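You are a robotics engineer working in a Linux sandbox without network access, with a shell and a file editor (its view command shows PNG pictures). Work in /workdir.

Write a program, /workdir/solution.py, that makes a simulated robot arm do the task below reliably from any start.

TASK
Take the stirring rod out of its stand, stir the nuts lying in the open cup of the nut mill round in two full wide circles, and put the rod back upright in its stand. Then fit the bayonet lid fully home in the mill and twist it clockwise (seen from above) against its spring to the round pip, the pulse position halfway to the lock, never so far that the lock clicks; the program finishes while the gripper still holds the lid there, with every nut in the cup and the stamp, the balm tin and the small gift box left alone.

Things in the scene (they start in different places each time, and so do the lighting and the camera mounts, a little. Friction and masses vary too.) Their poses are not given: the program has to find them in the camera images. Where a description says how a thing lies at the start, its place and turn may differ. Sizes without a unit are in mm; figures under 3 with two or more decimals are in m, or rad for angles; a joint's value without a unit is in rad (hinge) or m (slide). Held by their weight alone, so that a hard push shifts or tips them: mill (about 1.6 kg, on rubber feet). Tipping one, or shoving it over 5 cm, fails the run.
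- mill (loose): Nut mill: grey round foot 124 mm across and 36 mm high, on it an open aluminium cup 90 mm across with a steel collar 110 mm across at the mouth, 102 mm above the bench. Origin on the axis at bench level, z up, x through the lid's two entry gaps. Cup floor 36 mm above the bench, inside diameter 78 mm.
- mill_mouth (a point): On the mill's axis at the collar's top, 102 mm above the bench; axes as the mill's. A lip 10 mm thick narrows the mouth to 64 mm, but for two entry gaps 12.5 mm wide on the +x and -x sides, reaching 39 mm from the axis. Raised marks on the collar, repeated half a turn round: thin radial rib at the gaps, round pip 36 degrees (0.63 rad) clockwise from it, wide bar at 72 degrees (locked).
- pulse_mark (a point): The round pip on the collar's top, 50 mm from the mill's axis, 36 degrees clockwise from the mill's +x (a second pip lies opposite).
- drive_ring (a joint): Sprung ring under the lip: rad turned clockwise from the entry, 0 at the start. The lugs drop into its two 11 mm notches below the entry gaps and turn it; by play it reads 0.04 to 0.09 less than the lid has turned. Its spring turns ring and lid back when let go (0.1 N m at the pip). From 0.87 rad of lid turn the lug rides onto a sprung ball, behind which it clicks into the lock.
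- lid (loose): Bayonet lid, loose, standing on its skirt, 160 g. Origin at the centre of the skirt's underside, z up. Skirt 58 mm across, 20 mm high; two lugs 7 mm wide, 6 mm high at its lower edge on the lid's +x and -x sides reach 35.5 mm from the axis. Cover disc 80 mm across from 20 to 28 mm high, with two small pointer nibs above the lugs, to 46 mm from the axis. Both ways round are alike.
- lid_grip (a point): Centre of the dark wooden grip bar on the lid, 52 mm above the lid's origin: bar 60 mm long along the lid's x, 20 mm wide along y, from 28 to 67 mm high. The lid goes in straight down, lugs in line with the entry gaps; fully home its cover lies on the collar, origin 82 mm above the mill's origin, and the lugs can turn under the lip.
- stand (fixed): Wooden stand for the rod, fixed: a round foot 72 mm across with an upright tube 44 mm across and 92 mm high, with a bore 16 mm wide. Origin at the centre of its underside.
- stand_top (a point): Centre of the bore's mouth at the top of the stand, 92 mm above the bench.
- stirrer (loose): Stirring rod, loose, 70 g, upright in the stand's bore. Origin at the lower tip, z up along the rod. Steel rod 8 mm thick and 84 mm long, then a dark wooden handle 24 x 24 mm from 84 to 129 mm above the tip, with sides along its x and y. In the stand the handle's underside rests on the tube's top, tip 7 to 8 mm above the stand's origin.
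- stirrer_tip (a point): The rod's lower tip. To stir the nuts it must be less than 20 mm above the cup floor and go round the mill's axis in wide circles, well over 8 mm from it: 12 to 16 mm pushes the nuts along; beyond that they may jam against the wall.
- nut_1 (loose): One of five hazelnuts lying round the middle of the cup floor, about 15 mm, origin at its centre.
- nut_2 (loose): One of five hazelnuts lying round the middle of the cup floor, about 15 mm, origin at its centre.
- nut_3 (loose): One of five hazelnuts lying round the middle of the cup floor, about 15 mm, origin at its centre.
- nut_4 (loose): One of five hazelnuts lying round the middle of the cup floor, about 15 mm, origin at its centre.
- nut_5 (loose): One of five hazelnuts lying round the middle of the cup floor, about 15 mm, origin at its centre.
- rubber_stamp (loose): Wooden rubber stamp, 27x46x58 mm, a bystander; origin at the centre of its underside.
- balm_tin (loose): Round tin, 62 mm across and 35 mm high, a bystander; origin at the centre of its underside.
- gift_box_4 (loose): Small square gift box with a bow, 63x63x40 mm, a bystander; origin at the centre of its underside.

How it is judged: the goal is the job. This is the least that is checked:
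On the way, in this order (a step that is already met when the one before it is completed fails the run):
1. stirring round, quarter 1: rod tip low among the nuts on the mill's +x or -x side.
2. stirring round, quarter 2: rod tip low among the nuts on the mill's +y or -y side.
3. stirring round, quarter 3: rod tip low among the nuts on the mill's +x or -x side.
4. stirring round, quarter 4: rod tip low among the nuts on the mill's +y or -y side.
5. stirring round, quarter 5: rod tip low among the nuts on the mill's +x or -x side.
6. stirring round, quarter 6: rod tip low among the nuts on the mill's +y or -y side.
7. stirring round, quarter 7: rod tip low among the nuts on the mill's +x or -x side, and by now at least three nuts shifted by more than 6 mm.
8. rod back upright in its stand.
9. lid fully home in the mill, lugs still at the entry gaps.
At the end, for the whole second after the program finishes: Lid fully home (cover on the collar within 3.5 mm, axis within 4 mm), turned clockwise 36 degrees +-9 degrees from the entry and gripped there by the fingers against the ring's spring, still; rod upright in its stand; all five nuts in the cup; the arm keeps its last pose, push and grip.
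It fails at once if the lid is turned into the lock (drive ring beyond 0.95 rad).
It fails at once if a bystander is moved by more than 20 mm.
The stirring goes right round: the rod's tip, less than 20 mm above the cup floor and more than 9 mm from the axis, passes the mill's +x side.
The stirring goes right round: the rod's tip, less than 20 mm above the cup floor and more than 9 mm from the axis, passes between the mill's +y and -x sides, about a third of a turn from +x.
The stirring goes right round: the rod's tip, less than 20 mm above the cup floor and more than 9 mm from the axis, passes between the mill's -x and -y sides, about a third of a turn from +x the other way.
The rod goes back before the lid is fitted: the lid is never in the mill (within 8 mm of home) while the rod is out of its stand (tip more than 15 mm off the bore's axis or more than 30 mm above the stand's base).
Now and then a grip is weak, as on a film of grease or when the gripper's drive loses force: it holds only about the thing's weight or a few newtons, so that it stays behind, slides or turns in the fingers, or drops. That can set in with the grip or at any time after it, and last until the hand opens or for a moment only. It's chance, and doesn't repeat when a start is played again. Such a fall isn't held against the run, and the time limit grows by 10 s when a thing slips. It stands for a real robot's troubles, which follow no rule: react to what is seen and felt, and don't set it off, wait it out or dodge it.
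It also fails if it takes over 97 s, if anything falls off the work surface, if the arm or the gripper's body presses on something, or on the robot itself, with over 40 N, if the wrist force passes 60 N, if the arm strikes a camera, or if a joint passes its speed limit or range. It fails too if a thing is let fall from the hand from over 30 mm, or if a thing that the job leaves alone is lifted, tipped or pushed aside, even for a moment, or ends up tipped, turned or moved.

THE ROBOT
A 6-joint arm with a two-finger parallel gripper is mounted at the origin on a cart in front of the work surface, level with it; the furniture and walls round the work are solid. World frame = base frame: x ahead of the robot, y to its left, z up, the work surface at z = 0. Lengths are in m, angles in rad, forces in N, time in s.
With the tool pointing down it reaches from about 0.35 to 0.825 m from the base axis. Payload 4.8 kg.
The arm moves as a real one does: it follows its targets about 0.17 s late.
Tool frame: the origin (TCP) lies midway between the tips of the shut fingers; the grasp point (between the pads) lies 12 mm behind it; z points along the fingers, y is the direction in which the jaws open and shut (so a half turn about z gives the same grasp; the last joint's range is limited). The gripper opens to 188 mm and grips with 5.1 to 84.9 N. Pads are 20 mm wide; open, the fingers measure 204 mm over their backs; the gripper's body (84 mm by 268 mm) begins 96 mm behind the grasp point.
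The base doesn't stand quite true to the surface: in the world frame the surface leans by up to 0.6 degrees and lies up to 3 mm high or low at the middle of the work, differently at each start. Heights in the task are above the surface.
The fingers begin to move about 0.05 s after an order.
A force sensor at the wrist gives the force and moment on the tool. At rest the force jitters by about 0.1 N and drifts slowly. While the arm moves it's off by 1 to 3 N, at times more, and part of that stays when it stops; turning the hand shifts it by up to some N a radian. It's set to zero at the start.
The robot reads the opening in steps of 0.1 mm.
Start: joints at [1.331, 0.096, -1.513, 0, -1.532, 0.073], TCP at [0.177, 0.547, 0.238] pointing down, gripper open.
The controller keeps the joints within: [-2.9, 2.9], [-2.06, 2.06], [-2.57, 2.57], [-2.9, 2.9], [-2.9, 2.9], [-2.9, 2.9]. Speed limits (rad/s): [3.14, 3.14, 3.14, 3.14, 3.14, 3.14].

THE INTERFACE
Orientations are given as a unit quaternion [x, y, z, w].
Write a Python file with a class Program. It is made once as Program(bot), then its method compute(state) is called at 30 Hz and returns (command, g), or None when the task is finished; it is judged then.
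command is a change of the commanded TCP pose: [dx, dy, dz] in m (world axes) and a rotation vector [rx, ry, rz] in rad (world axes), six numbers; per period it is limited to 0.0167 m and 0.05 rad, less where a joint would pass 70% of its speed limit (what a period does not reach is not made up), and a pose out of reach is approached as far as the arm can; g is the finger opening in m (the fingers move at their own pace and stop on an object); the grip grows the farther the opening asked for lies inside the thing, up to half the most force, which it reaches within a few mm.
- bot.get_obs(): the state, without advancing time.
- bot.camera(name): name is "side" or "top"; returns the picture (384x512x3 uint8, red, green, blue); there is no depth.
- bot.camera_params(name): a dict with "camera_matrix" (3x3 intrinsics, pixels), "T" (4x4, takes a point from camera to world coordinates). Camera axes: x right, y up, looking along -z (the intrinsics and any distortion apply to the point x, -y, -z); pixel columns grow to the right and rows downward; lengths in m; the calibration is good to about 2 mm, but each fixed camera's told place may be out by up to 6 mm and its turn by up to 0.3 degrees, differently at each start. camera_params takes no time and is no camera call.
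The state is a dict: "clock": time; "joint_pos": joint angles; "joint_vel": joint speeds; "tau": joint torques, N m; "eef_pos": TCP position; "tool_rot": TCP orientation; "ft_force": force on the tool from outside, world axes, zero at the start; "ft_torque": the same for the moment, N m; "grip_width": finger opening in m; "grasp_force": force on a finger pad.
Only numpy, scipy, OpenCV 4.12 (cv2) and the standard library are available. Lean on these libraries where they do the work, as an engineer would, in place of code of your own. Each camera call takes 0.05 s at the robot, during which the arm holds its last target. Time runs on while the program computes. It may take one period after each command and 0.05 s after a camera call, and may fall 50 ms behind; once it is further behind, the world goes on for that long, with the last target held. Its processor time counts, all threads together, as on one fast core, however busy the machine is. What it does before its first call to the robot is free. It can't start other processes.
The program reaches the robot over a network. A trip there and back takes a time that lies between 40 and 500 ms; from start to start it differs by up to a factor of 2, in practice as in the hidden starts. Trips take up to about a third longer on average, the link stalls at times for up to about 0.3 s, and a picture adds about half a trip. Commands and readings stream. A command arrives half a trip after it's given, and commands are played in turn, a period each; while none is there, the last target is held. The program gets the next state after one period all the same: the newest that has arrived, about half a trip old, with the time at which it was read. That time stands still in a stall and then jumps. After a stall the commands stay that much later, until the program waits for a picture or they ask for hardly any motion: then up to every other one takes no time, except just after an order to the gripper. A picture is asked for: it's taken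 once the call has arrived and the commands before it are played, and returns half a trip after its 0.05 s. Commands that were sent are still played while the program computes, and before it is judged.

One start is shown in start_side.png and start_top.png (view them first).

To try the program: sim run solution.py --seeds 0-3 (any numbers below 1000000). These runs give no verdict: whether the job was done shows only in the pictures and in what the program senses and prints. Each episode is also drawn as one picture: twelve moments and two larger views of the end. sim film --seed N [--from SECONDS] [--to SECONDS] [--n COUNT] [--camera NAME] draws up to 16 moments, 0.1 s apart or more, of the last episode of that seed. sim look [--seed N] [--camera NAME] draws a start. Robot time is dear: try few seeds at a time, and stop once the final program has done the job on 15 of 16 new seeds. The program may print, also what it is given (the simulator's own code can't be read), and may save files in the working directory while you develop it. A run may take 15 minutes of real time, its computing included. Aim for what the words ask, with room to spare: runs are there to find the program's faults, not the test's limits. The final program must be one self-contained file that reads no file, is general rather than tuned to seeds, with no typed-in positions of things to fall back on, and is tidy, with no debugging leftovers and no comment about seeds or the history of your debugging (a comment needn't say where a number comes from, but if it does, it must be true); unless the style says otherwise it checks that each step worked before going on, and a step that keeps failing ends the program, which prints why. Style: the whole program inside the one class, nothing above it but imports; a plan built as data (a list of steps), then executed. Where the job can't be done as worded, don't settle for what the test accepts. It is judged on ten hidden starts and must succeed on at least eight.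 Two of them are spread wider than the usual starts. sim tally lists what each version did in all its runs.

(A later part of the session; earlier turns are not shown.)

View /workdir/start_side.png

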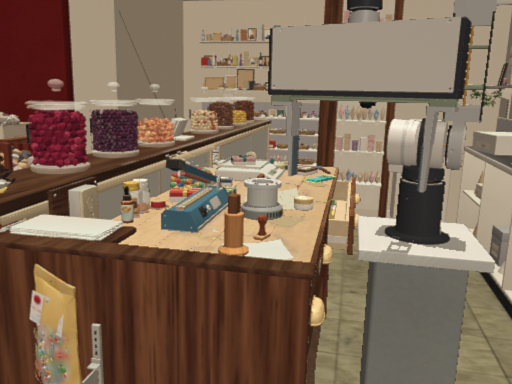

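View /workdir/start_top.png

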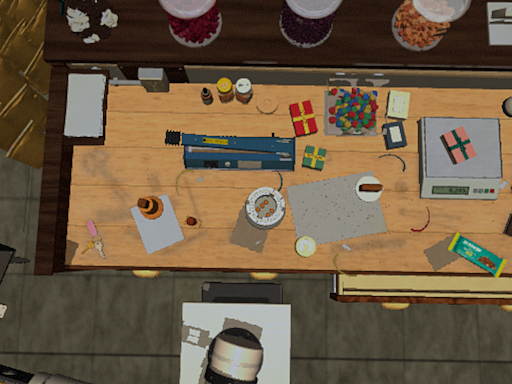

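```bash
cd /workdir; cat vis.py > ex1.py; cat >> ex1.py <<'E'
from scipy.spatial.transform import Rotation as Rot
import pickle,time
class Program(Vision):
    def __init__(s,bot):
        s.bot=bot; s.gen=s.main(); s.log=[]; s.tag=''; s.g=.188
    def compute(s,state):
        s.s=state
        try: c=next(s.gen)
        except StopIteration:
            pickle.dump((s.log,s.info),open(f'/workdir/data/ex1_{time.time_ns()}.pkl','wb')); return None
        s.log.append(dict(state,tag=s.tag,cmd=s.pos.copy(),cq=s.rot.as_quat(),g=s.g))
        return c,s.g
    def down(s,yaw): return Rot.from_euler('xz',[np.pi,yaw])
    def step(s,p,r):
        c=np.r_[p-s.pos,(r*s.rot.inv()).as_rotvec()]; s.pos=p; s.rot=r; return c
    def move(s,p,yaw,v=.3,w=1.2):
        p0,r0=s.pos,s.rot; p=np.array(p); rv=(s.down(yaw)*r0.inv()).as_rotvec()
        d=np.linalg.norm(p-p0)
        T=max(1.5*d/v,1.5*np.linalg.norm(rv)/w,np.sqrt(6*d/1.5)); n=max(int(T*30)+1,2)
        for i in range(1,n+1):
            u=i/n;u=u*u*(3-2*u); yield s.step(p0+u*(p-p0),Rot.from_rotvec(rv*u)*r0)
    def wait(s,t):
        for i in range(int(t*30)): yield np.zeros(6)
    def probe(s,D):
        yield from s.wait(.7)
        f0=s.s['ft_force']; s.tag+='c'
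        while np.linalg.norm(s.s['ft_force']-f0)<1.0 and s.g>D-.002:
            s.g-=.0003; yield np.zeros(6)
        s.tag+='h'
        yield from s.wait(.6)
        s.tag+='o'
        s.g=D+.03
        yield from s.wait(.4)
    def main(s):
        s.pos=s.s['eef_pos'].copy(); s.rot=Rot.from_quat(s.s['tool_rot'])
        img=s.bot.camera('top').astype(np.float32); view=(np.log(img+10),s.bot.camera_params('top'))
        pk=[s.peak(S)[0] for S in s.scores(view)]
        m=s.fit_mill(view,pk[0]); l=s.fit_lid(view,pk[1]); st,h=s.fit_stand(view,pk[2]); s.info=(m,l,st,h); print(s.info)
        for name,p,D,z in (('m',m,.11,.09),('s',st,.044,.075)):
            s.g=D+.03; s.tag=name+'go'
            yield from s.move([*p[:2],.2],np.pi/2)
            yield from s.wait(.6)
            s.tag=name+'dn'
            yield from s.move([*p[:2],z],np.pi/2,.15)
            s.tag=name+'1'
            yield from s.probe(D)
            s.tag=name+'r'
            yield from s.move([*p[:2],z],0)
            s.tag=name+'2'
            yield from s.probe(D)
            s.tag=name+'up'
            yield from s.move([*p[:2],.2],0)
E
sim run ex1.py --seeds 0; python3 -c "
import pickle,glob,numpy as np
from scipy.spatial.transform import Rotation as R
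np.set_printoptions(precision=2,suppress=True,linewidth=200)
L,i=pickle.load(open(sorted(glob.glob('data/ex1_*'))[-1],'rb'))
for k,s in enumerate(L):
  if k%6==0 or 'h' in s['tag'] and k%2==0 or any('h' in x['tag'] for x in L[k:k+4]) and 'h' not in s['tag']: print(k,s['tag'],round(s['clock'],2),(s['eef_pos']-s['cmd'])*1e3,np.degrees((R.from_quat(s['tool_rot'])*R.from_quat(s['cq']).inv()).as_rotvec()),s['ft_force'],s['ft_torque'],round(s['g']*1e3,1),round(s['grip_width']*1e3,1),round(s['grasp_force'],1),round(abs(s['joint_vel']).max(),3))
"
```

```text
seed 0: ran (36.43 s, 0.23 s of it while the program computed)
  peaks (forces smoothed over 0.04 s; joint_speed as a share of its limit): {'wrist_N': 8.18, 'joint_speed': 0.5}
  printed:
    (array([ 0.43274002, -0.09153021,  2.565634  ]), array([0.5505978 , 0.2710087 , 0.72672461]), array([ 0.45786011, -0.35973849,  0.00834274]), array([ 0.45802564, -0.35861341,  1.36174674]))
seed 0 drawn, picture: /workdir/pics/film_17_0.png
1 run
0 mgo 0.0 [-0.07  0.18  0.01] [-0.  0. -0.] [0. 0. 0.] [-0. -0.  0.] 140.0 188.1 0.0 0.002
6 mgo 0.55 [-3.3   8.36  0.5 ] [ 0.    0.   -0.24] [-0.03 -0.21 -0.09] [-0.01  0.01  0.01] 140.0 176.7 0.0 0.003
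12 mgo 0.72 [-10.3   25.68   3.99] [ 0.2  -0.11 -0.48] [-0.64 -0.05  0.36] [ 0.01  0.02 -0.01] 140.0 143.5 0.0 0.105
18 mgo 0.95 [-15.57  36.66   5.34] [ 0.03 -0.2  -0.81] [-0.68 -0.19 -0.6 ] [ 0.03  0.01 -0.  ] 140.0 140.0 0.0 0.226
24 mgo 1.16 [-18.7   46.58   6.14] [-0.04 -0.21 -1.26] [ 0.21  0.59 -0.09] [ 0.02  0.02 -0.01] 140.0 140.0 0.0 0.32
30 mgo 1.36 [-22.26  56.37   6.98] [-0.01 -0.22 -1.58] [-0.31  2.16 -1.04] [0.02 0.02 0.  ] 140.0 140.0 0.0 0.369
36 mgo 1.55 [-25.81  66.47   7.74] [ 0.09 -0.25 -1.84] [-0.48  1.14  0.13] [ 0.02  0.02 -0.  ] 140.0 140.0 0.0 0.45
42 mgo 1.75 [-27.57  73.27   8.31] [ 0.25 -0.33 -1.96] [-0.3   1.32 -0.56] [ 0.02  0.02 -0.  ] 140.0 140.0 0.0 0.564
48 mgo 1.95 [-28.87  77.05   8.6 ] [ 0.26 -0.36 -1.96] [ 1.34  0.34 -0.8 ] [0.   0.01 0.  ] 140.0 140.0 0.0 0.685
54 mgo 2.16 [-28.4   76.47   8.62] [ 0.27 -0.41 -1.85] [-1.    0.42 -0.73] [-0.    0.01  0.  ] 140.0 140.0 0.0 0.785
60 mgo 2.35 [-28.96  78.33   8.73] [ 0.26 -0.45 -1.91] [-0.03  0.28 -0.83] [-0.02  0.01  0.01] 140.0 140.0 0.0 0.87
66 mgo 2.55 [-27.82  75.7    8.54] [ 0.23 -0.5  -1.84] [-0.29  0.2  -0.09] [ 0.    0.02 -0.01] 140.0 140.0 0.0 0.909
72 mgo 2.75 [-27.2   70.27   8.77] [ 0.12 -0.42 -1.72] [ 0.49  1.24 -1.82] [-0.02  0.03  0.  ] 140.0 140.0 0.0 0.889
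78 mgo 2.95 [-26.93  62.68   6.42] [ 0.01 -0.26 -1.54] [0.36 0.08 0.3 ] [-0.02  0.04 -0.  ] 140.0 140.0 0.0 0.81
84 mgo 3.15 [-23.76  53.82   5.92] [-0.02 -0.25 -1.29] [ 0.12  0.09 -0.5 ] [-0.01  0.01  0.01] 140.0 140.0 0.0 0.691
90 mgo 3.35 [-19.65  42.56   5.42] [-0.04 -0.23 -1.01] [-0.64 -1.41  0.03] [-0.02  0.01  0.01] 140.0 140.0 0.0 0.55
96 mgo 3.54 [-15.22  29.39   4.85] [-0.06 -0.22 -0.82] [ 0.33 -0.27 -1.61] [-0.01  0.01  0.01] 140.0 140.0 0.0 0.41
102 mgo 3.76 [-8.59 10.48  3.99] [-0.07 -0.22 -0.59] [0.1  0.15 0.16] [0.03 0.02 0.01] 140.0 140.0 0.0 0.231
108 mgo 3.95 [-1.8  -0.28  3.44] [-0.06 -0.25 -0.16] [-0.31  0.03 -0.31] [-0.05  0.01 -0.  ] 140.0 140.0 0.0 0.094
114 mgo 4.15 [ 0.51 -1.82  3.12] [ 0.04 -0.24  0.04] [-0.36  0.32 -0.13] [ 0.02  0.02 -0.01] 140.0 140.0 0.0 0.014
120 mgo 4.35 [ 1.   -1.72  3.1 ] [ 0.06 -0.25  0.07] [-0.3   0.28 -0.24] [ 0.    0.03 -0.02] 140.0 140.0 0.0 0.002
126 mdn 4.55 [ 1.12 -1.69  9.55] [ 0.07 -0.26  0.07] [-0.27  0.44 -0.19] [ 0.01  0.02 -0.01] 140.0 140.0 0.0 0.003
132 mdn 4.75 [ 2.6  -1.85 29.81] [ 0.04 -0.45  0.07] [-0.62 -0.14  1.22] [0.01 0.04 0.01] 140.0 140.0 0.0 0.079
138 mdn 4.95 [ 2.47 -1.85 41.86] [ 0.05 -0.42  0.07] [-0.01  0.23  0.19] [-0.    0.03  0.01] 140.0 140.0 0.0 0.206
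144 mdn 5.14 [ 1.67 -1.74 44.7 ] [ 0.06 -0.3   0.06] [-1.86 -0.65 -1.9 ] [-0.01  0.02 -0.  ] 140.0 140.0 0.0 0.273
150 mdn 5.36 [ 1.32 -1.71 34.55] [ 0.07 -0.25  0.06] [-0.36  0.3   0.21] [-0.01  0.05 -0.01] 140.0 140.0 0.0 0.272
156 m1 5.55 [ 1.15 -1.67 18.07] [ 0.07 -0.23  0.05] [-0.3   0.52  0.48] [ 0.01  0.02 -0.  ] 140.0 140.0 0.0 0.198
162 m1 5.75 [ 1.07 -1.68  5.41] [ 0.07 -0.23  0.05] [-0.04 -0.23 -0.23] [-0.    0.02  0.01] 140.0 140.0 0.0 0.058
168 m1 5.95 [ 1.36 -1.53  3.49] [ 0.09 -0.29  0.04] [ 0.03  0.13 -0.09] [0.01 0.01 0.  ] 140.0 140.0 0.0 0.004
174 m1 6.14 [ 1.3  -1.54  3.25] [ 0.09 -0.28  0.04] [-0.26  0.16 -0.13] [-0.    0.04 -0.  ] 140.0 140.0 0.0 0.003
180 m1c 6.35 [ 1.21 -1.68  3.15] [ 0.09 -0.27  0.02] [-0.2   0.12 -0.01] [-0.02  0.02  0.  ] 138.8 140.0 0.0 0.004
186 m1c 6.55 [ 1.13 -1.8   3.09] [ 0.1  -0.26  0.01] [-0.17  0.17 -0.13] [ 0.    0.02 -0.01] 137.0 138.8 0.0 0.002
192 m1c 6.75 [ 1.11 -1.84  3.09] [ 0.09 -0.26  0.01] [-0.07  0.32  0.01] [ 0.02  0.02 -0.  ] 135.2 137.1 0.0 0.003
198 m1c 6.94 [ 1.13 -1.84  3.09] [ 0.09 -0.26  0.01] [-0.18  0.29 -0.15] [ 0.    0.02 -0.01] 133.4 135.3 0.0 0.001
204 m1c 7.15 [ 1.13 -1.83  3.09] [ 0.1  -0.26  0.01] [-0.21  0.26 -0.18] [ 0.01  0.01 -0.  ] 131.6 133.4 0.0 0.002
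210 m1c 7.35 [ 1.12 -1.83  3.09] [ 0.1  -0.26  0.01] [-0.08  0.39 -0.03] [ 0.01  0.02 -0.  ] 129.8 131.7 0.0 0.002
216 m1c 7.55 [ 1.11 -1.84  3.08] [ 0.09 -0.26  0.01] [-0.16  0.27 -0.04] [0.   0.01 0.  ] 128.0 129.9 0.0 0.002
222 m1c 7.76 [ 1.14 -1.84  3.11] [ 0.09 -0.27  0.01] [-0.1   0.32 -0.18] [ 0.    0.03 -0.01] 126.2 128.0 0.0 0.002
228 m1c 7.94 [ 1.13 -1.85  3.1 ] [ 0.1  -0.26  0.01] [-0.11  0.35 -0.09] [-0.    0.02 -0.01] 124.4 126.4 0.0 0.001
234 m1c 8.15 [ 1.13 -1.84  3.09] [ 0.1  -0.26  0.01] [-0.11  0.36 -0.08] [ 0.    0.02 -0.01] 122.6 124.5 0.0 0.001
240 m1c 8.34 [ 1.12 -1.83  3.09] [ 0.1  -0.26  0.01] [-0.17  0.32 -0.02] [ 0.    0.03 -0.  ] 120.8 122.7 0.0 0.002
246 m1c 8.55 [ 1.12 -1.83  3.09] [ 0.1  -0.26  0.01] [-0.18  0.28 -0.15] [-0.    0.02 -0.01] 119.0 120.8 0.0 0.003
252 m1c 8.75 [ 1.12 -1.85  3.1 ] [ 0.09 -0.26  0.01] [-0.04  0.28 -0.13] [0.   0.05 0.01] 117.2 119.1 0.1 0.007
258 m1c 8.95 [ 0.2  -1.73  3.09] [ 0.11 -0.12  0.01] [-0.7   0.07 -0.16] [-0.01  0.04 -0.01] 115.4 117.2 0.0 0.007
264 m1c 9.15 [-0.7  -1.64  3.09] [0.13 0.02 0.01] [-0.38  0.   -0.12] [-0.02  0.06  0.01] 113.6 115.4 0.1 0.01
266 m1c 9.22 [-1.05 -1.57  3.07] [0.13 0.07 0.02] [-0.64 -0.16 -0.21] [-0.01  0.07  0.01] 113.0 114.8 0.1 0.015
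267 m1c 9.26 [-1.22 -1.56  3.06] [0.14 0.1  0.02] [-0.56 -0.05  0.12] [-0.02  0.05  0.02] 112.7 114.5 0.0 0.008
268 m1c 9.29 [-1.3  -1.57  3.06] [0.14 0.11 0.01] [-0.75 -0.08 -0.  ] [-0.03  0.17  0.01] 112.4 114.2 0.3 0.004
270 m1ch 9.34 [-1.48 -1.58  3.03] [0.14 0.14 0.01] [-2.12  0.12  0.64] [-0.03  0.48  0.  ] 112.4 113.8 0.9 0.007
272 m1ch 9.41 [-1.71 -1.64  2.98] [ 0.13  0.17 -0.07] [-3.99 -0.29  1.6 ] [-0.09  0.91 -0.  ] 112.4 113.2 1.7 0.024
274 m1ch 9.45 [-1.88 -1.68  2.91] [ 0.13  0.19 -0.1 ] [-4.37 -0.28  2.92] [-0.12  1.12 -0.  ] 112.4 112.8 2.0 0.005
276 m1ch 9.55 [-2.01 -1.68  2.88] [ 0.13  0.21 -0.13] [-4.98 -0.48  3.66] [-0.14  1.34 -0.  ] 112.4 112.5 2.4 0.002
278 m1ch 9.62 [-2.02 -1.69  2.89] [ 0.12  0.21 -0.13] [-5.07 -0.51  3.77] [-0.14  1.36 -0.01] 112.4 112.4 2.4 0.002
280 m1ch 9.69 [-2.02 -1.7   2.88] [ 0.12  0.21 -0.13] [-5.05 -0.41  3.78] [-0.16  1.37 -0.01] 112.4 112.4 2.4 0.002
282 m1ch 9.76 [-2.02 -1.7   2.87] [ 0.12  0.21 -0.13] [-5.14 -0.59  3.82] [-0.15  1.37 -0.  ] 112.4 112.4 2.4 0.001
284 m1ch 9.82 [-2.02 -1.71  2.88] [ 0.12  0.21 -0.13] [-5.1  -0.49  3.75] [-0.16  1.37 -0.  ] 112.4 112.4 2.4 0.002
286 m1ch 9.88 [-2.03 -1.69  2.86] [ 0.12  0.21 -0.13] [-5.13 -0.48  3.76] [-0.15  1.36 -0.01] 112.4 112.4 2.4 0.002
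288 m1cho 9.94 [-2.02 -1.69  2.87] [ 0.12  0.21 -0.13] [-5.08 -0.49  3.75] [-0.15  1.36  0.01] 140.0 112.4 2.4 0.001
290 m1cho 10.02 [-2.02 -1.69  2.87] [ 0.12  0.21 -0.13] [-5.24 -0.56  3.87] [-0.16  1.36  0.  ] 140.0 112.4 2.4 0.001
292 m1cho 10.08 [-1.91 -1.67  2.86] [ 0.13  0.19 -0.13] [-4.71 -0.22  2.8 ] [-0.14  1.04  0.01] 140.0 112.7 1.6 0.063
294 m1cho 10.14 [-0.17 -1.54  2.91] [ 0.12 -0.07 -0.11] [ 0.13  0.23 -0.45] [-0.03 -0.02  0.  ] 140.0 120.6 0.0 0.071
296 m1cho 10.22 [ 0.97 -1.62  2.89] [ 0.1  -0.24 -0.11] [-0.22  0.   -0.3 ] [-0.03 -0.02  0.01] 140.0 134.7 0.0 0.008
298 m1cho 10.28 [ 0.93 -1.65  2.9 ] [ 0.1  -0.24 -0.11] [-0.22 -0.11  0.01] [-0.01  0.03  0.01] 140.0 138.7 0.0 0.005
300 mr 10.35 [ 0.85 -1.62  2.9 ] [ 0.1  -0.23  0.19] [-0.29 -0.2  -0.  ] [-0.01  0.02  0.  ] 140.0 139.7 0.0 0.002
306 mr 10.56 [ 0.87 -1.61  2.9 ] [ 0.09 -0.23  4.41] [-0.26  0.07 -0.01] [ 0.01  0.03 -0.  ] 140.0 140.0 0.0 0.008
312 mr 10.74 [ 0.85 -1.6   2.89] [ 0.08 -0.23 10.78] [-0.04 -0.28  0.27] [ 0.    0.02 -0.  ] 140.0 140.0 0.0 0.339
318 mr 10.95 [ 0.87 -1.62  2.9 ] [ 0.07 -0.24 15.67] [ 0.46 -0.32 -0.35] [0.01 0.02 0.01] 140.0 140.0 0.0 0.71
324 mr 11.15 [ 0.93 -1.62  2.89] [ 0.06 -0.25 18.96] [-0.85  0.15 -0.48] [-0.01  0.01 -0.  ] 140.0 140.0 0.0 0.967
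330 mr 11.34 [ 1.01 -2.04  2.96] [-0.01 -0.25 21.06] [-0.35  0.19 -0.41] [0.   0.02 0.01] 140.0 140.0 0.0 1.123
336 mr 11.55 [ 0.97 -2.43  3.  ] [-0.07 -0.23 20.28] [-0.01 -0.08 -0.27] [-0.    0.01 -0.  ] 140.0 140.0 0.0 1.204
342 mr 11.75 [ 0.94 -2.8   3.05] [-0.12 -0.22 18.03] [ 0.64 -1.28  0.13] [-0.01 -0.   -0.  ] 140.0 140.0 0.0 1.19
348 mr 11.95 [ 0.94 -3.09  2.99] [-0.15 -0.2  14.33] [ 2.05 -0.79 -0.31] [-0.02 -0.04 -0.02] 140.0 140.0 0.0 1.011
354 mr 12.15 [ 0.76 -3.26  2.57] [-0.16 -0.14  8.97] [ 1.37 -0.61 -0.25] [-0.03 -0.04 -0.01] 140.0 140.0 0.0 0.773
360 m2 12.35 [ 0.65 -3.35  2.35] [-0.16 -0.12  2.6 ] [ 0.74  0.1  -0.1 ] [-0.02 -0.01 -0.02] 140.0 140.0 0.0 0.434
366 m2 12.53 [ 0.71 -3.15  2.3 ] [-0.2  -0.11  0.08] [0.7  0.09 0.12] [-0.02 -0.02 -0.01] 140.0 140.0 0.0 0.088
372 m2 12.75 [ 0.82 -2.15  2.31] [-0.23 -0.08 -0.1 ] [ 0.48 -0.44  0.23] [-0.01 -0.03 -0.  ] 140.0 140.0 0.0 0.011
378 m2 12.95 [ 0.57 -1.65  2.34] [-0.24 -0.02 -0.02] [ 0.77 -0.51  0.01] [-0.03 -0.03 -0.01] 140.0 140.0 0.0 0.004
384 m2c 13.14 [ 0.47 -1.55  2.35] [-0.25 -0.   -0.  ] [ 0.94 -0.53  0.04] [-0.03 -0.03 -0.02] 138.2 139.9 0.0 0.003
390 m2c 13.35 [ 0.44 -1.54  2.35] [-0.25  0.01  0.02] [ 0.79 -0.62 -0.13] [-0.03 -0.03 -0.01] 136.4 138.2 0.0 0.006
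396 m2c 13.53 [ 0.99 -1.6   2.93] [-0.26 -0.05  0.04] [ 0.49 -0.18 -0.12] [-0.02 -0.02  0.01] 134.6 136.6 0.0 0.003
402 m2c 13.75 [ 1.13 -1.62  3.06] [-0.26 -0.07  0.05] [ 0.45 -0.44 -0.02] [-0.03 -0.02 -0.02] 132.8 134.6 0.0 0.002
408 m2c 13.96 [ 1.17 -1.64  3.11] [-0.26 -0.07  0.05] [ 0.38 -0.44  0.11] [-0.03 -0.02  0.02] 131.0 132.7 0.0 0.002
414 m2c 14.15 [ 1.17 -1.63  3.1 ] [-0.26 -0.07  0.06] [ 0.47 -0.32 -0.02] [-0.03 -0.01 -0.01] 129.2 131.0 0.0 0.002
420 m2c 14.35 [ 1.18 -1.63  3.11] [-0.26 -0.07  0.06] [ 0.51 -0.46  0.03] [-0.03 -0.01  0.  ] 127.4 129.2 0.0 0.001
426 m2c 14.55 [ 1.17 -1.63  3.11] [-0.26 -0.07  0.05] [ 0.46 -0.42  0.01] [-0.03 -0.03 -0.01] 125.6 127.4 0.0 0.002
432 m2c 14.73 [ 1.17 -1.63  3.11] [-0.26 -0.07  0.06] [ 0.57 -0.43 -0.01] [-0.03 -0.01 -0.  ] 123.8 125.7 0.0 0.001
438 m2c 14.95 [ 1.18 -1.63  3.12] [-0.26 -0.07  0.05] [ 0.46 -0.45 -0.1 ] [-0.02 -0.03  0.  ] 122.0 123.8 0.0 0.001
444 m2c 15.15 [ 1.19 -1.63  3.12] [-0.26 -0.08  0.05] [ 0.35 -0.44 -0.06] [-0.02 -0.01  0.  ] 120.2 122.0 0.0 0.001
450 m2c 15.34 [ 1.17 -1.62  3.11] [-0.26 -0.07  0.06] [ 0.42 -0.46 -0.04] [-0.02 -0.02  0.  ] 118.4 120.2 0.0 0.002
456 m2c 15.53 [ 1.19 -1.61  3.1 ] [-0.26 -0.07  0.06] [ 0.45 -0.48 -0.03] [-0.03 -0.01 -0.01] 116.6 118.6 0.0 0.002
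462 m2c 15.75 [ 1.19 -1.64  3.13] [-0.26 -0.07  0.05] [ 0.55 -0.54 -0.09] [-0.02 -0.01  0.  ] 114.8 116.6 0.0 0.003
468 m2c 15.95 [ 1.18 -1.63  3.1 ] [-0.26 -0.07  0.06] [ 0.54 -0.4   0.  ] [-0.01 -0.01  0.01] 113.0 114.8 0.0 0.001
474 m2c 16.15 [ 1.2  -1.63  3.14] [-0.26 -0.08  0.06] [ 0.49 -0.5  -0.04] [-0.03 -0.01  0.  ] 111.2 112.9 0.0 0.002
479 m2c 16.31 [ 1.24 -1.19  3.1 ] [-0.25 -0.07  0.11] [ 0.29 -0.34  0.11] [ 0.06  0.01 -0.01] 109.7 111.6 0.1 0.018
480 m2c 16.35 [ 1.3  -0.97  3.11] [-0.26 -0.07  0.14] [ 0.29 -0.43  0.14] [0.02 0.01 0.  ] 109.4 111.2 0.1 0.008
481 m2c 16.39 [ 1.29 -0.83  3.1 ] [-0.25 -0.07  0.15] [ 0.04 -0.36  0.27] [0.11 0.01 0.  ] 109.1 110.8 0.3 0.008
482 m2ch 16.4 [ 1.3 -0.8  3.1] [-0.25 -0.07  0.15] [-0.04 -0.01  0.17] [0.13 0.02 0.  ] 109.1 110.8 0.3 0.007
484 m2ch 16.48 [ 1.37 -0.37  3.1 ] [-0.25 -0.06  0.22] [ 0.55 -0.33 -0.09] [0.02 0.01 0.  ] 109.1 110.0 0.1 0.013
486 m2ch 16.53 [ 1.42 -0.17  3.11] [-0.25 -0.06  0.25] [ 0.32 -0.11  0.09] [ 0.03 -0.   -0.  ] 109.1 109.6 0.1 0.005
488 m2ch 16.62 [ 1.39 -0.04  3.09] [-0.24 -0.06  0.25] [ 0.53  0.05 -0.07] [ 0.14 -0.01 -0.01] 109.1 109.3 0.4 0.006
490 m2ch 16.68 [1.43 0.07 3.12] [-0.25 -0.06  0.28] [ 0.47 -0.14  0.02] [-0.01 -0.01 -0.01] 109.1 109.2 0.0 0.003
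492 m2ch 16.76 [1.43 0.1  3.09] [-0.25 -0.06  0.28] [ 0.45 -0.06 -0.12] [ 0.02 -0.01  0.01] 109.1 109.1 0.1 0.002
494 m2ch 16.81 [1.43 0.11 3.1 ] [-0.25 -0.06  0.28] [ 0.4  -0.12 -0.14] [ 0.01 -0.01 -0.01] 109.1 109.1 0.1 0.003
496 m2ch 16.88 [1.43 0.1  3.09] [-0.25 -0.06  0.28] [ 0.62 -0.25 -0.08] [ 0.01 -0.01 -0.01] 109.1 109.1 0.1 0.001
498 m2ch 16.95 [1.42 0.09 3.11] [-0.25 -0.06  0.28] [ 0.54 -0.31 -0.11] [ 0.01 -0.01 -0.  ] 109.1 109.1 0.1 0.003
500 m2cho 17.02 [1.41 0.09 3.1 ] [-0.25 -0.06  0.28] [ 0.54 -0.24 -0.14] [ 0.01 -0.01 -0.01] 140.0 109.1 0.1 0.002
502 m2cho 17.08 [1.44 0.09 3.11] [-0.25 -0.06  0.27] [ 0.56 -0.28 -0.01] [ 0.02 -0.01 -0.01] 140.0 109.1 0.1 0.001
504 m2cho 17.15 [1.43 0.09 3.1 ] [-0.25 -0.06  0.28] [ 0.39 -0.36 -0.12] [ 0.01 -0.01  0.  ] 140.0 109.1 0.1 0.001
506 m2cho 17.22 [1.44 0.08 3.12] [-0.25 -0.06  0.28] [ 0.53 -0.29 -0.19] [ 0.01 -0.   -0.01] 140.0 109.4 0.0 0.003
508 m2cho 17.28 [1.43 0.09 3.11] [-0.25 -0.06  0.28] [ 0.54 -0.28 -0.04] [-0.01 -0.04 -0.  ] 140.0 118.9 0.0 0.002
510 m2cho 17.35 [1.44 0.05 3.12] [-0.26 -0.06  0.28] [ 0.57 -0.61 -0.22] [-0.03 -0.01  0.  ] 140.0 132.7 0.0 0.002
516 mup 17.55 [  1.44   0.06 -14.07] [-0.26 -0.06  0.28] [ 0.57 -0.58 -0.3 ] [-0.02 -0.02 -0.01] 140.0 139.9 0.0 0.003
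522 mup 17.74 [  0.76   0.13 -58.53] [-0.24  0.13  0.27] [-0.11 -0.6  -0.92] [-0.02 -0.02  0.  ] 140.0 140.0 0.0 0.129
528 mup 17.95 [  1.23   0.07 -69.74] [-0.23  0.18  0.28] [0.33 1.23 0.48] [-0.03 -0.03 -0.01] 140.0 140.0 0.0 0.414
534 sgo 18.15 [  2.03   1.91 -31.24] [-0.25  0.06 -0.39] [-0.65 -0.62 -0.18] [-0.02 -0.03 -0.  ] 74.0 140.0 0.0 0.403
540 sgo 18.36 [ 0.69 16.69 -2.15] [-0.26 -0.04 -5.24] [ 0.56 -0.63  1.72] [-0.03 -0.03 -0.01] 74.0 128.5 0.0 0.11
546 sgo 18.55 [-1.86 37.12  3.16] [ -0.26  -0.19 -11.93] [-0.16  0.18  0.51] [ 0.02 -0.01 -0.02] 74.0 84.0 0.0 0.451
552 sgo 18.74 [-4.27 56.55  4.91] [ -0.25  -0.27 -18.52] [ 0.4  -0.16  1.06] [ 0.02 -0.02 -0.02] 74.0 74.2 0.0 0.869
558 sgo 18.95 [-6.16 67.54  5.07] [ -0.26  -0.15 -22.22] [ 0.68  0.99 -0.7 ] [ 0.   -0.02 -0.  ] 74.0 74.0 0.0 1.27
564 sgo 19.15 [-6.52 72.83  5.22] [ -0.27  -0.17 -24.08] [-0.6  -1.25  0.54] [ 0.01 -0.02 -0.01] 74.0 74.0 0.0 1.482
570 sgo 19.35 [-6.45 71.84  5.33] [ -0.29  -0.17 -23.8 ] [ 0.28 -0.84 -2.1 ] [-0.01 -0.01 -0.02] 74.0 74.0 0.0 1.569
576 sgo 19.55 [-5.91 64.61  5.43] [ -0.3   -0.14 -21.17] [ 0.17 -0.3  -0.98] [ 0.01  0.01 -0.  ] 74.0 74.0 0.0 1.534
582 sgo 19.74 [-4.75 53.18  5.41] [ -0.23  -0.12 -17.26] [-1.06 -0.08  0.02] [-0.01  0.    0.  ] 74.0 74.0 0.0 1.319
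588 sgo 19.95 [-2.23 32.14  5.33] [ -0.22  -0.18 -10.34] [-0.41 -1.35  0.26] [-0.02  0.02  0.01] 74.0 74.0 0.0 1.01
594 sgo 20.15 [-0.1   9.37  5.27] [-0.27 -0.27 -3.25] [ 0.13 -1.09  0.52] [-0.03  0.01  0.01] 74.0 74.0 0.0 0.599
600 sgo 20.35 [-1.29 -3.27  5.03] [-0.25 -0.25 -0.39] [-1.15 -1.18  0.03] [-0.1   0.09 -0.  ] 74.0 74.0 0.0 0.115
606 sgo 20.55 [ 0.53 -2.31  3.86] [-0.03 -0.27  0.11] [-0.02 -0.09 -0.19] [-0.    0.   -0.01] 74.0 74.0 0.0 0.009
612 sdn 20.75 [ 0.81 -2.13  7.2 ] [ 0.04 -0.26  0.11] [ 0.    0.14 -0.14] [ 0.01  0.01 -0.  ] 74.0 74.0 0.0 0.003
618 sdn 20.95 [ 0.89 -2.04 24.24] [ 0.08 -0.23  0.09] [-0.3   0.16  0.03] [ 0.01  0.03 -0.01] 74.0 74.0 0.0 0.01
624 sdn 21.16 [ 1.4  -2.38 36.93] [ 0.03 -0.29  0.05] [0.23 0.17 0.7 ] [ 0.01  0.03 -0.  ] 74.0 74.0 0.0 0.192
630 sdn 21.34 [ 1.09 -2.2  44.37] [ 0.06 -0.25  0.03] [-0.02 -0.05  0.73] [ 0.01  0.02 -0.01] 74.0 74.0 0.0 0.246
636 sdn 21.53 [ 1.1  -1.91 43.4 ] [ 0.1  -0.25  0.01] [-1.43  0.68  0.25] [0.   0.01 0.  ] 74.0 74.0 0.0 0.271
642 sdn 21.75 [ 1.   -1.87 30.7 ] [ 0.1  -0.24  0.  ] [-0.07  1.46 -0.12] [ 0.02  0.02 -0.01] 74.0 74.0 0.0 0.233
648 s1 21.95 [ 0.92 -1.84 13.41] [ 0.1  -0.24 -0.01] [-0.09  0.71 -0.21] [-0.    0.02 -0.  ] 74.0 74.0 0.0 0.146
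654 s1 22.15 [ 0.97 -1.88  4.43] [ 0.09 -0.26 -0.01] [-0.27  0.28 -0.57] [ 0.01  0.02 -0.  ] 74.0 74.0 0.0 0.032
660 s1 22.35 [ 1.14 -2.01  3.44] [ 0.07 -0.29 -0.01] [-0.3   0.46 -0.14] [-0.    0.02 -0.  ] 74.0 74.0 0.0 0.003
666 s1 22.55 [ 1.09 -1.97  3.25] [ 0.07 -0.28  0.01] [-0.27  0.29 -0.18] [ 0.01  0.01 -0.01] 74.0 74.0 0.0 0.001
672 s1c 22.76 [ 1.11 -1.82  3.14] [ 0.08 -0.27  0.02] [-0.37  0.38  0.16] [0.01 0.01 0.  ] 72.5 73.9 0.0 0.009
678 s1c 22.95 [ 1.32 -1.53  3.12] [ 0.08 -0.27  0.06] [-0.23  0.48  0.06] [0.01 0.01 0.  ] 70.7 72.5 0.0 0.002
684 s1c 23.15 [ 1.33 -1.51  3.12] [ 0.08 -0.27  0.06] [-0.19  0.4   0.02] [-0.    0.02  0.  ] 68.9 70.7 0.0 0.002
690 s1c 23.36 [ 1.35 -1.49  3.11] [ 0.08 -0.27  0.07] [-0.15  0.35  0.11] [-0.    0.02  0.02] 67.1 68.8 0.0 0.003
696 s1c 23.55 [ 1.36 -1.5   3.12] [ 0.08 -0.27  0.07] [-0.19  0.39  0.14] [-0.    0.03  0.  ] 65.3 67.1 0.0 0.001
702 s1c 23.75 [ 1.35 -1.5   3.11] [ 0.08 -0.27  0.07] [-0.33  0.4   0.03] [0.01 0.03 0.01] 63.5 65.3 0.0 0.002
708 s1c 23.94 [ 1.35 -1.48  3.11] [ 0.08 -0.27  0.08] [-0.07  0.39  0.16] [ 0.    0.04 -0.  ] 61.7 63.6 0.0 0.001
714 s1c 24.06 [ 1.34 -1.49  3.1 ] [ 0.08 -0.27  0.07] [-0.21  0.31  0.01] [ 0.01  0.03 -0.01] 59.9 62.7 0.0 0.002
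720 s1c 24.35 [ 1.34 -1.49  3.1 ] [ 0.08 -0.27  0.07] [-0.12  0.37 -0.01] [ 0.    0.02 -0.  ] 58.1 61.2 0.0 0.002
726 s1c 24.5 [ 1.35 -1.49  3.12] [ 0.08 -0.27  0.07] [-0.18  0.24  0.03] [ 0.02  0.03 -0.01] 56.3 60.3 0.0 0.002
732 s1c 24.75 [ 1.34 -1.47  3.09] [ 0.08 -0.27  0.07] [-0.26  0.32  0.08] [-0.01  0.02 -0.01] 54.5 58.1 0.0 0.001
738 s1c 24.96 [ 1.33 -1.49  3.11] [ 0.08 -0.26  0.08] [-0.32  0.35  0.02] [ 0.    0.03 -0.02] 52.7 56.2 0.0 0.002
744 s1c 25.15 [ 1.34 -1.48  3.08] [ 0.08 -0.26  0.07] [-0.21  0.3  -0.02] [ 0.01  0.02 -0.01] 50.9 54.5 0.0 0.003
750 s1c 25.35 [ 1.33 -1.48  3.08] [ 0.08 -0.27  0.07] [-0.32  0.3   0.05] [0.01 0.03 0.  ] 49.1 52.7 0.0 0.004
756 s1c 25.55 [ 1.34 -1.5   3.11] [ 0.08 -0.27  0.07] [-0.25  0.21  0.06] [ 0.    0.02 -0.  ] 47.3 50.9 0.0 0.001
762 s1c 25.75 [ 0.83 -1.17  3.11] [ 0.13 -0.19  0.07] [-0.5   0.37  0.52] [0.01 0.04 0.  ] 45.5 49.1 0.0 0.016
766 s1c 25.78 [ 0.71 -1.08  3.1 ] [ 0.14 -0.17  0.08] [-0.37  0.38  0.23] [-0.03  0.06  0.  ] 44.3 48.8 0.1 0.015
767 s1c 25.78 [ 0.71 -1.08  3.1 ] [ 0.14 -0.17  0.08] [-0.37  0.38  0.23] [-0.03  0.06  0.  ] 44.0 48.8 0.1 0.015
768 s1c 25.78 [ 0.71 -1.08  3.1 ] [ 0.14 -0.17  0.08] [-0.37  0.38  0.23] [-0.03  0.06  0.  ] 43.7 48.8 0.1 0.015
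770 s1ch 26.01 [-0.26 -0.85  3.06] [ 0.21 -0.05 -0.05] [-2.9   1.15  1.81] [ 0.26  0.64 -0.  ] 43.7 46.8 1.3 0.082
772 s1ch 26.08 [-0.62 -1.04  3.04] [ 0.24 -0.04 -0.46] [-3.58  2.81  2.59] [0.56 0.77 0.01] 43.7 46.2 1.4 0.059
774 s1ch 26.14 [-0.87 -1.02  2.98] [ 0.23 -0.01 -0.47] [-4.51  1.97  3.45] [ 0.47  1.15 -0.04] 43.7 45.6 2.3 0.015
776 s1ch 26.22 [-1.17 -1.    2.96] [ 0.24  0.03 -0.46] [-5.76  1.87  4.36] [ 0.43  1.36 -0.01] 43.7 44.9 2.6 0.007
778 s1ch 26.28 [-1.44 -0.96  2.94] [ 0.25  0.07 -0.46] [-6.68  1.55  4.6 ] [0.35 1.58 0.  ] 43.7 44.4 3.1 0.005
780 s1ch 26.35 [-1.67 -0.97  2.92] [ 0.25  0.11 -0.45] [-6.9   1.42  4.47] [0.36 1.68 0.02] 43.7 43.9 3.4 0.003
782 s1ch 26.42 [-1.72 -0.96  2.94] [ 0.25  0.12 -0.45] [-7.01  1.42  4.36] [0.35 1.7  0.02] 43.7 43.8 3.4 0.002
784 s1ch 26.48 [-1.72 -0.98  2.96] [ 0.25  0.11 -0.45] [-7.07  1.46  4.39] [0.35 1.69 0.01] 43.7 43.8 3.4 0.001
786 s1ch 26.55 [-1.72 -0.98  2.95] [ 0.25  0.12 -0.45] [-7.1   1.37  4.24] [0.36 1.69 0.01] 43.7 43.8 3.4 0.001
788 s1cho 26.62 [-1.73 -0.98  2.95] [ 0.25  0.12 -0.45] [-7.14  1.47  4.32] [ 0.35  1.7  -0.  ] 74.0 43.8 3.4 0.003
790 s1cho 26.68 [-1.75 -0.97  2.93] [ 0.25  0.12 -0.45] [-7.19  1.52  4.34] [0.35 1.7  0.01] 74.0 43.8 3.4 0.001
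792 s1cho 26.75 [-1.75 -0.99  2.94] [ 0.25  0.12 -0.45] [-7.13  1.46  4.35] [ 0.35  1.7  -0.  ] 74.0 43.8 3.4 0.001
794 s1cho 26.82 [-1.74 -0.96  2.93] [ 0.25  0.12 -0.45] [-7.08  1.43  4.38] [0.36 1.69 0.01] 74.0 43.8 3.4 0.002
796 s1cho 26.88 [-1.74 -0.96  2.92] [ 0.25  0.12 -0.45] [-7.19  1.45  4.38] [0.34 1.7  0.  ] 74.0 43.8 3.4 0.003
798 s1cho 26.92 [-1.74 -0.96  2.93] [ 0.25  0.12 -0.45] [-7.12  1.45  4.34] [0.37 1.7  0.01] 74.0 43.8 3.4 0.002
804 sr 27.16 [ 2.88 -0.53  2.91] [ 0.02 -0.35  2.37] [-0.2   0.1  -0.11] [0.01 0.02 0.01] 74.0 73.2 0.0 0.01
810 sr 27.35 [ 3.01 -0.31  2.9 ] [-0.   -0.35  9.45] [-0.03  0.32 -0.28] [ 0.02  0.01 -0.01] 74.0 73.9 0.0 0.001
816 sr 27.55 [ 3.   -0.3   2.88] [-0.03 -0.35 18.65] [-0.1   0.62 -0.35] [ 0.01  0.02 -0.  ] 74.0 74.0 0.0 0.276
822 sr 27.75 [ 3.   -0.3   2.89] [-0.05 -0.35 25.92] [-0.47  0.04  0.4 ] [0.   0.03 0.01] 74.0 74.0 0.0 0.63
828 sr 27.96 [ 3.01 -0.32  2.9 ] [-0.07 -0.35 30.19] [ 0.11 -0.14 -0.21] [ 0.    0.03 -0.01] 74.0 74.0 0.0 0.914
834 sr 28.14 [ 2.54 -0.02  2.41] [-0.03 -0.31 33.04] [ 0.86  0.8  -0.94] [ 0.02 -0.01 -0.  ] 74.0 74.0 0.0 1.093
840 sr 28.35 [2.31 0.13 2.15] [-0.   -0.29 31.48] [ 0.14  0.57 -0.26] [-0.   -0.01 -0.01] 74.0 74.0 0.0 1.2
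846 sr 28.42 [2.17 0.03 2.11] [-0.03 -0.27 36.75] [-0.83 -0.28  0.73] [-0.01 -0.    0.01] 74.0 74.0 0.0 1.211
852 sr 28.74 [ 1.76 -0.51  2.15] [-0.06 -0.18 21.57] [-0.43  0.29  0.49] [-0.01 -0.   -0.01] 74.0 74.0 0.0 1.052
858 s2 28.95 [ 1.69 -0.66  2.19] [-0.09 -0.15 12.67] [0.61 0.25 0.37] [-0.02 -0.01 -0.01] 74.0 74.0 0.0 0.821
864 s2 29.15 [ 1.83 -0.5   2.2 ] [-0.1  -0.14  4.74] [ 1.01 -0.95  0.07] [-0.04 -0.01  0.  ] 74.0 74.0 0.0 0.543
870 s2 29.35 [ 1.75 -0.64  2.24] [-0.13 -0.12  0.75] [ 0.57 -0.32  0.48] [-0.02 -0.02 -0.01] 74.0 74.0 0.0 0.151
876 s2 29.55 [ 1.49 -1.1   2.33] [-0.2  -0.08  0.09] [ 0.53 -0.32 -0.29] [-0.02 -0.01 -0.01] 74.0 74.0 0.0 0.014
882 s2c 29.75 [ 1.39 -1.28  2.36] [-0.23 -0.06  0.05] [ 0.67 -0.29 -0.22] [-0.03 -0.02 -0.01] 72.8 74.0 0.0 0.003
888 s2c 29.95 [ 1.33 -1.36  2.36] [-0.24 -0.05  0.06] [ 0.54 -0.37 -0.3 ] [-0.03 -0.03  0.  ] 71.0 72.8 0.0 0.003
894 s2c 30.15 [ 1.34 -1.37  2.38] [-0.24 -0.05  0.06] [ 0.51 -0.48 -0.13] [-0.02 -0.01 -0.01] 69.2 71.0 0.0 0.002
900 s2c 30.35 [ 1.31 -1.4   2.36] [-0.24 -0.05  0.06] [ 0.64 -0.35 -0.28] [-0.02 -0.02 -0.01] 67.4 69.6 0.0 0.001
906 s2c 30.55 [ 1.31 -1.39  2.36] [-0.24 -0.05  0.06] [ 0.71 -0.65 -0.26] [-0.04 -0.04 -0.  ] 65.6 68.5 0.0 0.003
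912 s2c 30.76 [ 1.1  -1.26  2.36] [-0.22 -0.01  0.06] [ 0.62 -0.32 -0.06] [-0.02 -0.02 -0.01] 63.8 66.7 0.0 0.002
918 s2c 30.94 [ 1.11 -1.26  2.37] [-0.22 -0.01  0.06] [ 0.57 -0.47  0.03] [-0.01 -0.02 -0.01] 62.0 65.0 0.0 0.001
924 s2c 31.15 [ 1.09 -1.26  2.58] [-0.23 -0.02  0.08] [ 0.54 -0.3  -0.04] [-0.01 -0.02 -0.01] 60.2 63.2 0.0 0.009
930 s2c 31.35 [ 1.19 -1.3   2.99] [-0.25 -0.05  0.08] [ 0.82 -0.38 -0.14] [-0.04 -0.04 -0.01] 58.4 61.4 0.0 0.003
936 s2c 31.55 [ 1.18 -1.29  2.98] [-0.25 -0.05  0.08] [ 0.85 -0.45 -0.05] [-0.03 -0.03 -0.01] 56.6 59.6 0.0 0.003
942 s2c 31.75 [ 1.19 -1.31  2.99] [-0.25 -0.06  0.08] [ 0.75 -0.3  -0.14] [-0.02 -0.01 -0.02] 54.8 57.8 0.0 0.002
948 s2c 31.82 [ 1.18 -1.33  3.01] [-0.25 -0.05  0.08] [ 0.88 -0.4  -0.02] [-0.03 -0.02  0.  ] 53.0 57.2 0.0 0.002
954 s2c 32.15 [ 1.2  -1.3   2.99] [-0.25 -0.06  0.08] [ 0.9  -0.43 -0.  ] [-0.03 -0.03 -0.01] 51.2 54.2 0.0 0.001
960 s2c 32.35 [ 1.18 -1.32  2.99] [-0.25 -0.05  0.08] [ 0.69 -0.36 -0.14] [-0.02 -0.04 -0.  ] 49.4 52.4 0.0 0.003
966 s2c 32.55 [ 1.19 -1.33  2.99] [-0.25 -0.06  0.08] [ 0.84 -0.47 -0.1 ] [-0.02 -0.01 -0.01] 47.6 50.5 0.0 0.003
972 s2c 32.75 [ 1.17 -1.32  2.99] [-0.25 -0.05  0.08] [ 0.91 -0.47  0.  ] [-0.01 -0.03 -0.01] 45.8 48.8 0.0 0.001
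978 s2c 32.95 [ 1.16 -1.32  2.99] [-0.25 -0.05  0.08] [ 0.89 -0.43 -0.09] [-0.03 -0.03 -0.01] 44.0 47.0 0.0 0.002
982 s2c 33.08 [ 1.18 -1.32  3.  ] [-0.25 -0.05  0.08] [ 0.85 -0.47 -0.02] [-0.02 -0.03 -0.  ] 42.8 45.8 0.0 0.001
983 s2c 33.12 [ 1.2  -1.32  3.02] [-0.25 -0.06  0.08] [ 0.84 -0.37  0.02] [-0.03 -0.02 -0.  ] 42.5 45.4 0.0 0.002
984 s2c 33.15 [ 1.18 -1.26  2.99] [-0.24 -0.05  0.08] [ 1.21 -0.06 -0.01] [ 0.05 -0.05 -0.01] 42.2 45.2 0.2 0.006
986 s2ch 33.22 [ 1.16 -0.95  2.96] [-0.22 -0.02  0.1 ] [ 1.02 -0.17  0.14] [ 0.01 -0.04 -0.01] 42.2 44.6 0.1 0.01
988 s2ch 33.28 [ 1.26 -0.64  2.98] [-0.22 -0.01  0.14] [ 0.93 -0.03 -0.04] [-0.   -0.02 -0.01] 42.2 44.0 0.0 0.008
990 s2ch 33.35 [ 1.25 -0.45  2.97] [-0.21  0.01  0.16] [ 1.07 -0.49 -0.22] [-0.07  0.01 -0.  ] 42.2 43.4 3.0 0.012
992 s2ch 33.4 [ 1.26 -0.46  2.96] [-0.21  0.01  0.19] [ 0.85 -0.45 -0.14] [ 0.   -0.03 -0.  ] 42.2 43.2 18.9 0.007
994 s2ch 33.48 [ 1.26 -0.47  2.98] [-0.21  0.01  0.19] [ 0.8  -0.69 -0.22] [-0.06 -0.01 -0.01] 42.2 43.0 33.1 0.003
996 s2ch 33.55 [ 1.27 -0.45  2.97] [-0.21  0.01  0.19] [ 0.84 -0.73 -0.23] [-0.04 -0.02 -0.  ] 42.2 43.0 33.4 0.002
998 s2ch 33.62 [ 1.26 -0.47  2.99] [-0.21  0.01  0.19] [ 0.76 -0.5  -0.23] [-0.02 -0.02 -0.01] 42.2 43.0 33.4 0.002
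1000 s2ch 33.68 [ 1.28 -0.46  2.99] [-0.21  0.    0.19] [ 0.84 -0.67 -0.22] [-0.02 -0.02 -0.01] 42.2 43.0 33.4 0.002
1002 s2ch 33.75 [ 1.25 -0.46  2.98] [-0.21  0.01  0.19] [ 0.87 -0.75 -0.23] [-0.04 -0.01 -0.01] 42.2 43.0 33.4 0.002
1004 s2cho 33.82 [ 1.26 -0.46  2.98] [-0.21  0.01  0.19] [ 0.87 -0.7  -0.2 ] [-0.03 -0.02 -0.01] 74.0 43.0 33.4 0.001
1006 s2cho 33.88 [ 1.27 -0.46  2.98] [-0.21  0.01  0.19] [ 0.81 -0.73 -0.29] [-0.03 -0.03 -0.  ] 74.0 43.0 33.4 0.002
1008 s2cho 33.95 [ 1.26 -0.46  2.99] [-0.21  0.01  0.19] [ 0.77 -0.7  -0.17] [-0.04 -0.01 -0.  ] 74.0 43.0 33.4 0.001
1010 s2cho 34.02 [ 1.27 -0.45  2.98] [-0.21  0.01  0.19] [ 0.7  -0.66 -0.22] [-0.03 -0.02 -0.01] 74.0 43.0 33.4 0.001
1012 s2cho 34.08 [ 1.3  -0.44  3.  ] [-0.21  0.    0.18] [ 1.07 -0.42  0.12] [-0.02 -0.04 -0.02] 74.0 51.2 0.0 0.006
1014 s2cho 34.16 [ 1.27 -0.43  2.98] [-0.21  0.01  0.18] [ 0.82 -0.44  0.08] [-0.02 -0.03 -0.  ] 74.0 66.6 0.0 0.002
1020 sup 34.35 [  1.28  -0.43 -19.84] [-0.21  0.01  0.18] [ 1.04 -0.46  0.01] [-0.03 -0.04 -0.01] 74.0 73.8 0.0 0.002
1026 sup 34.39 [  1.27  -0.44 -68.01] [-0.21  0.01  0.18] [ 0.86 -0.45 -0.04] [-0.03 -0.03 -0.  ] 74.0 73.9 0.0 0.002
1032 sup 34.75 [ -0.1   -0.17 -85.88] [-0.1   0.16  0.11] [ 0.94 -0.4  -0.12] [-0.05 -0.02 -0.01] 74.0 74.0 0.0 0.321
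```

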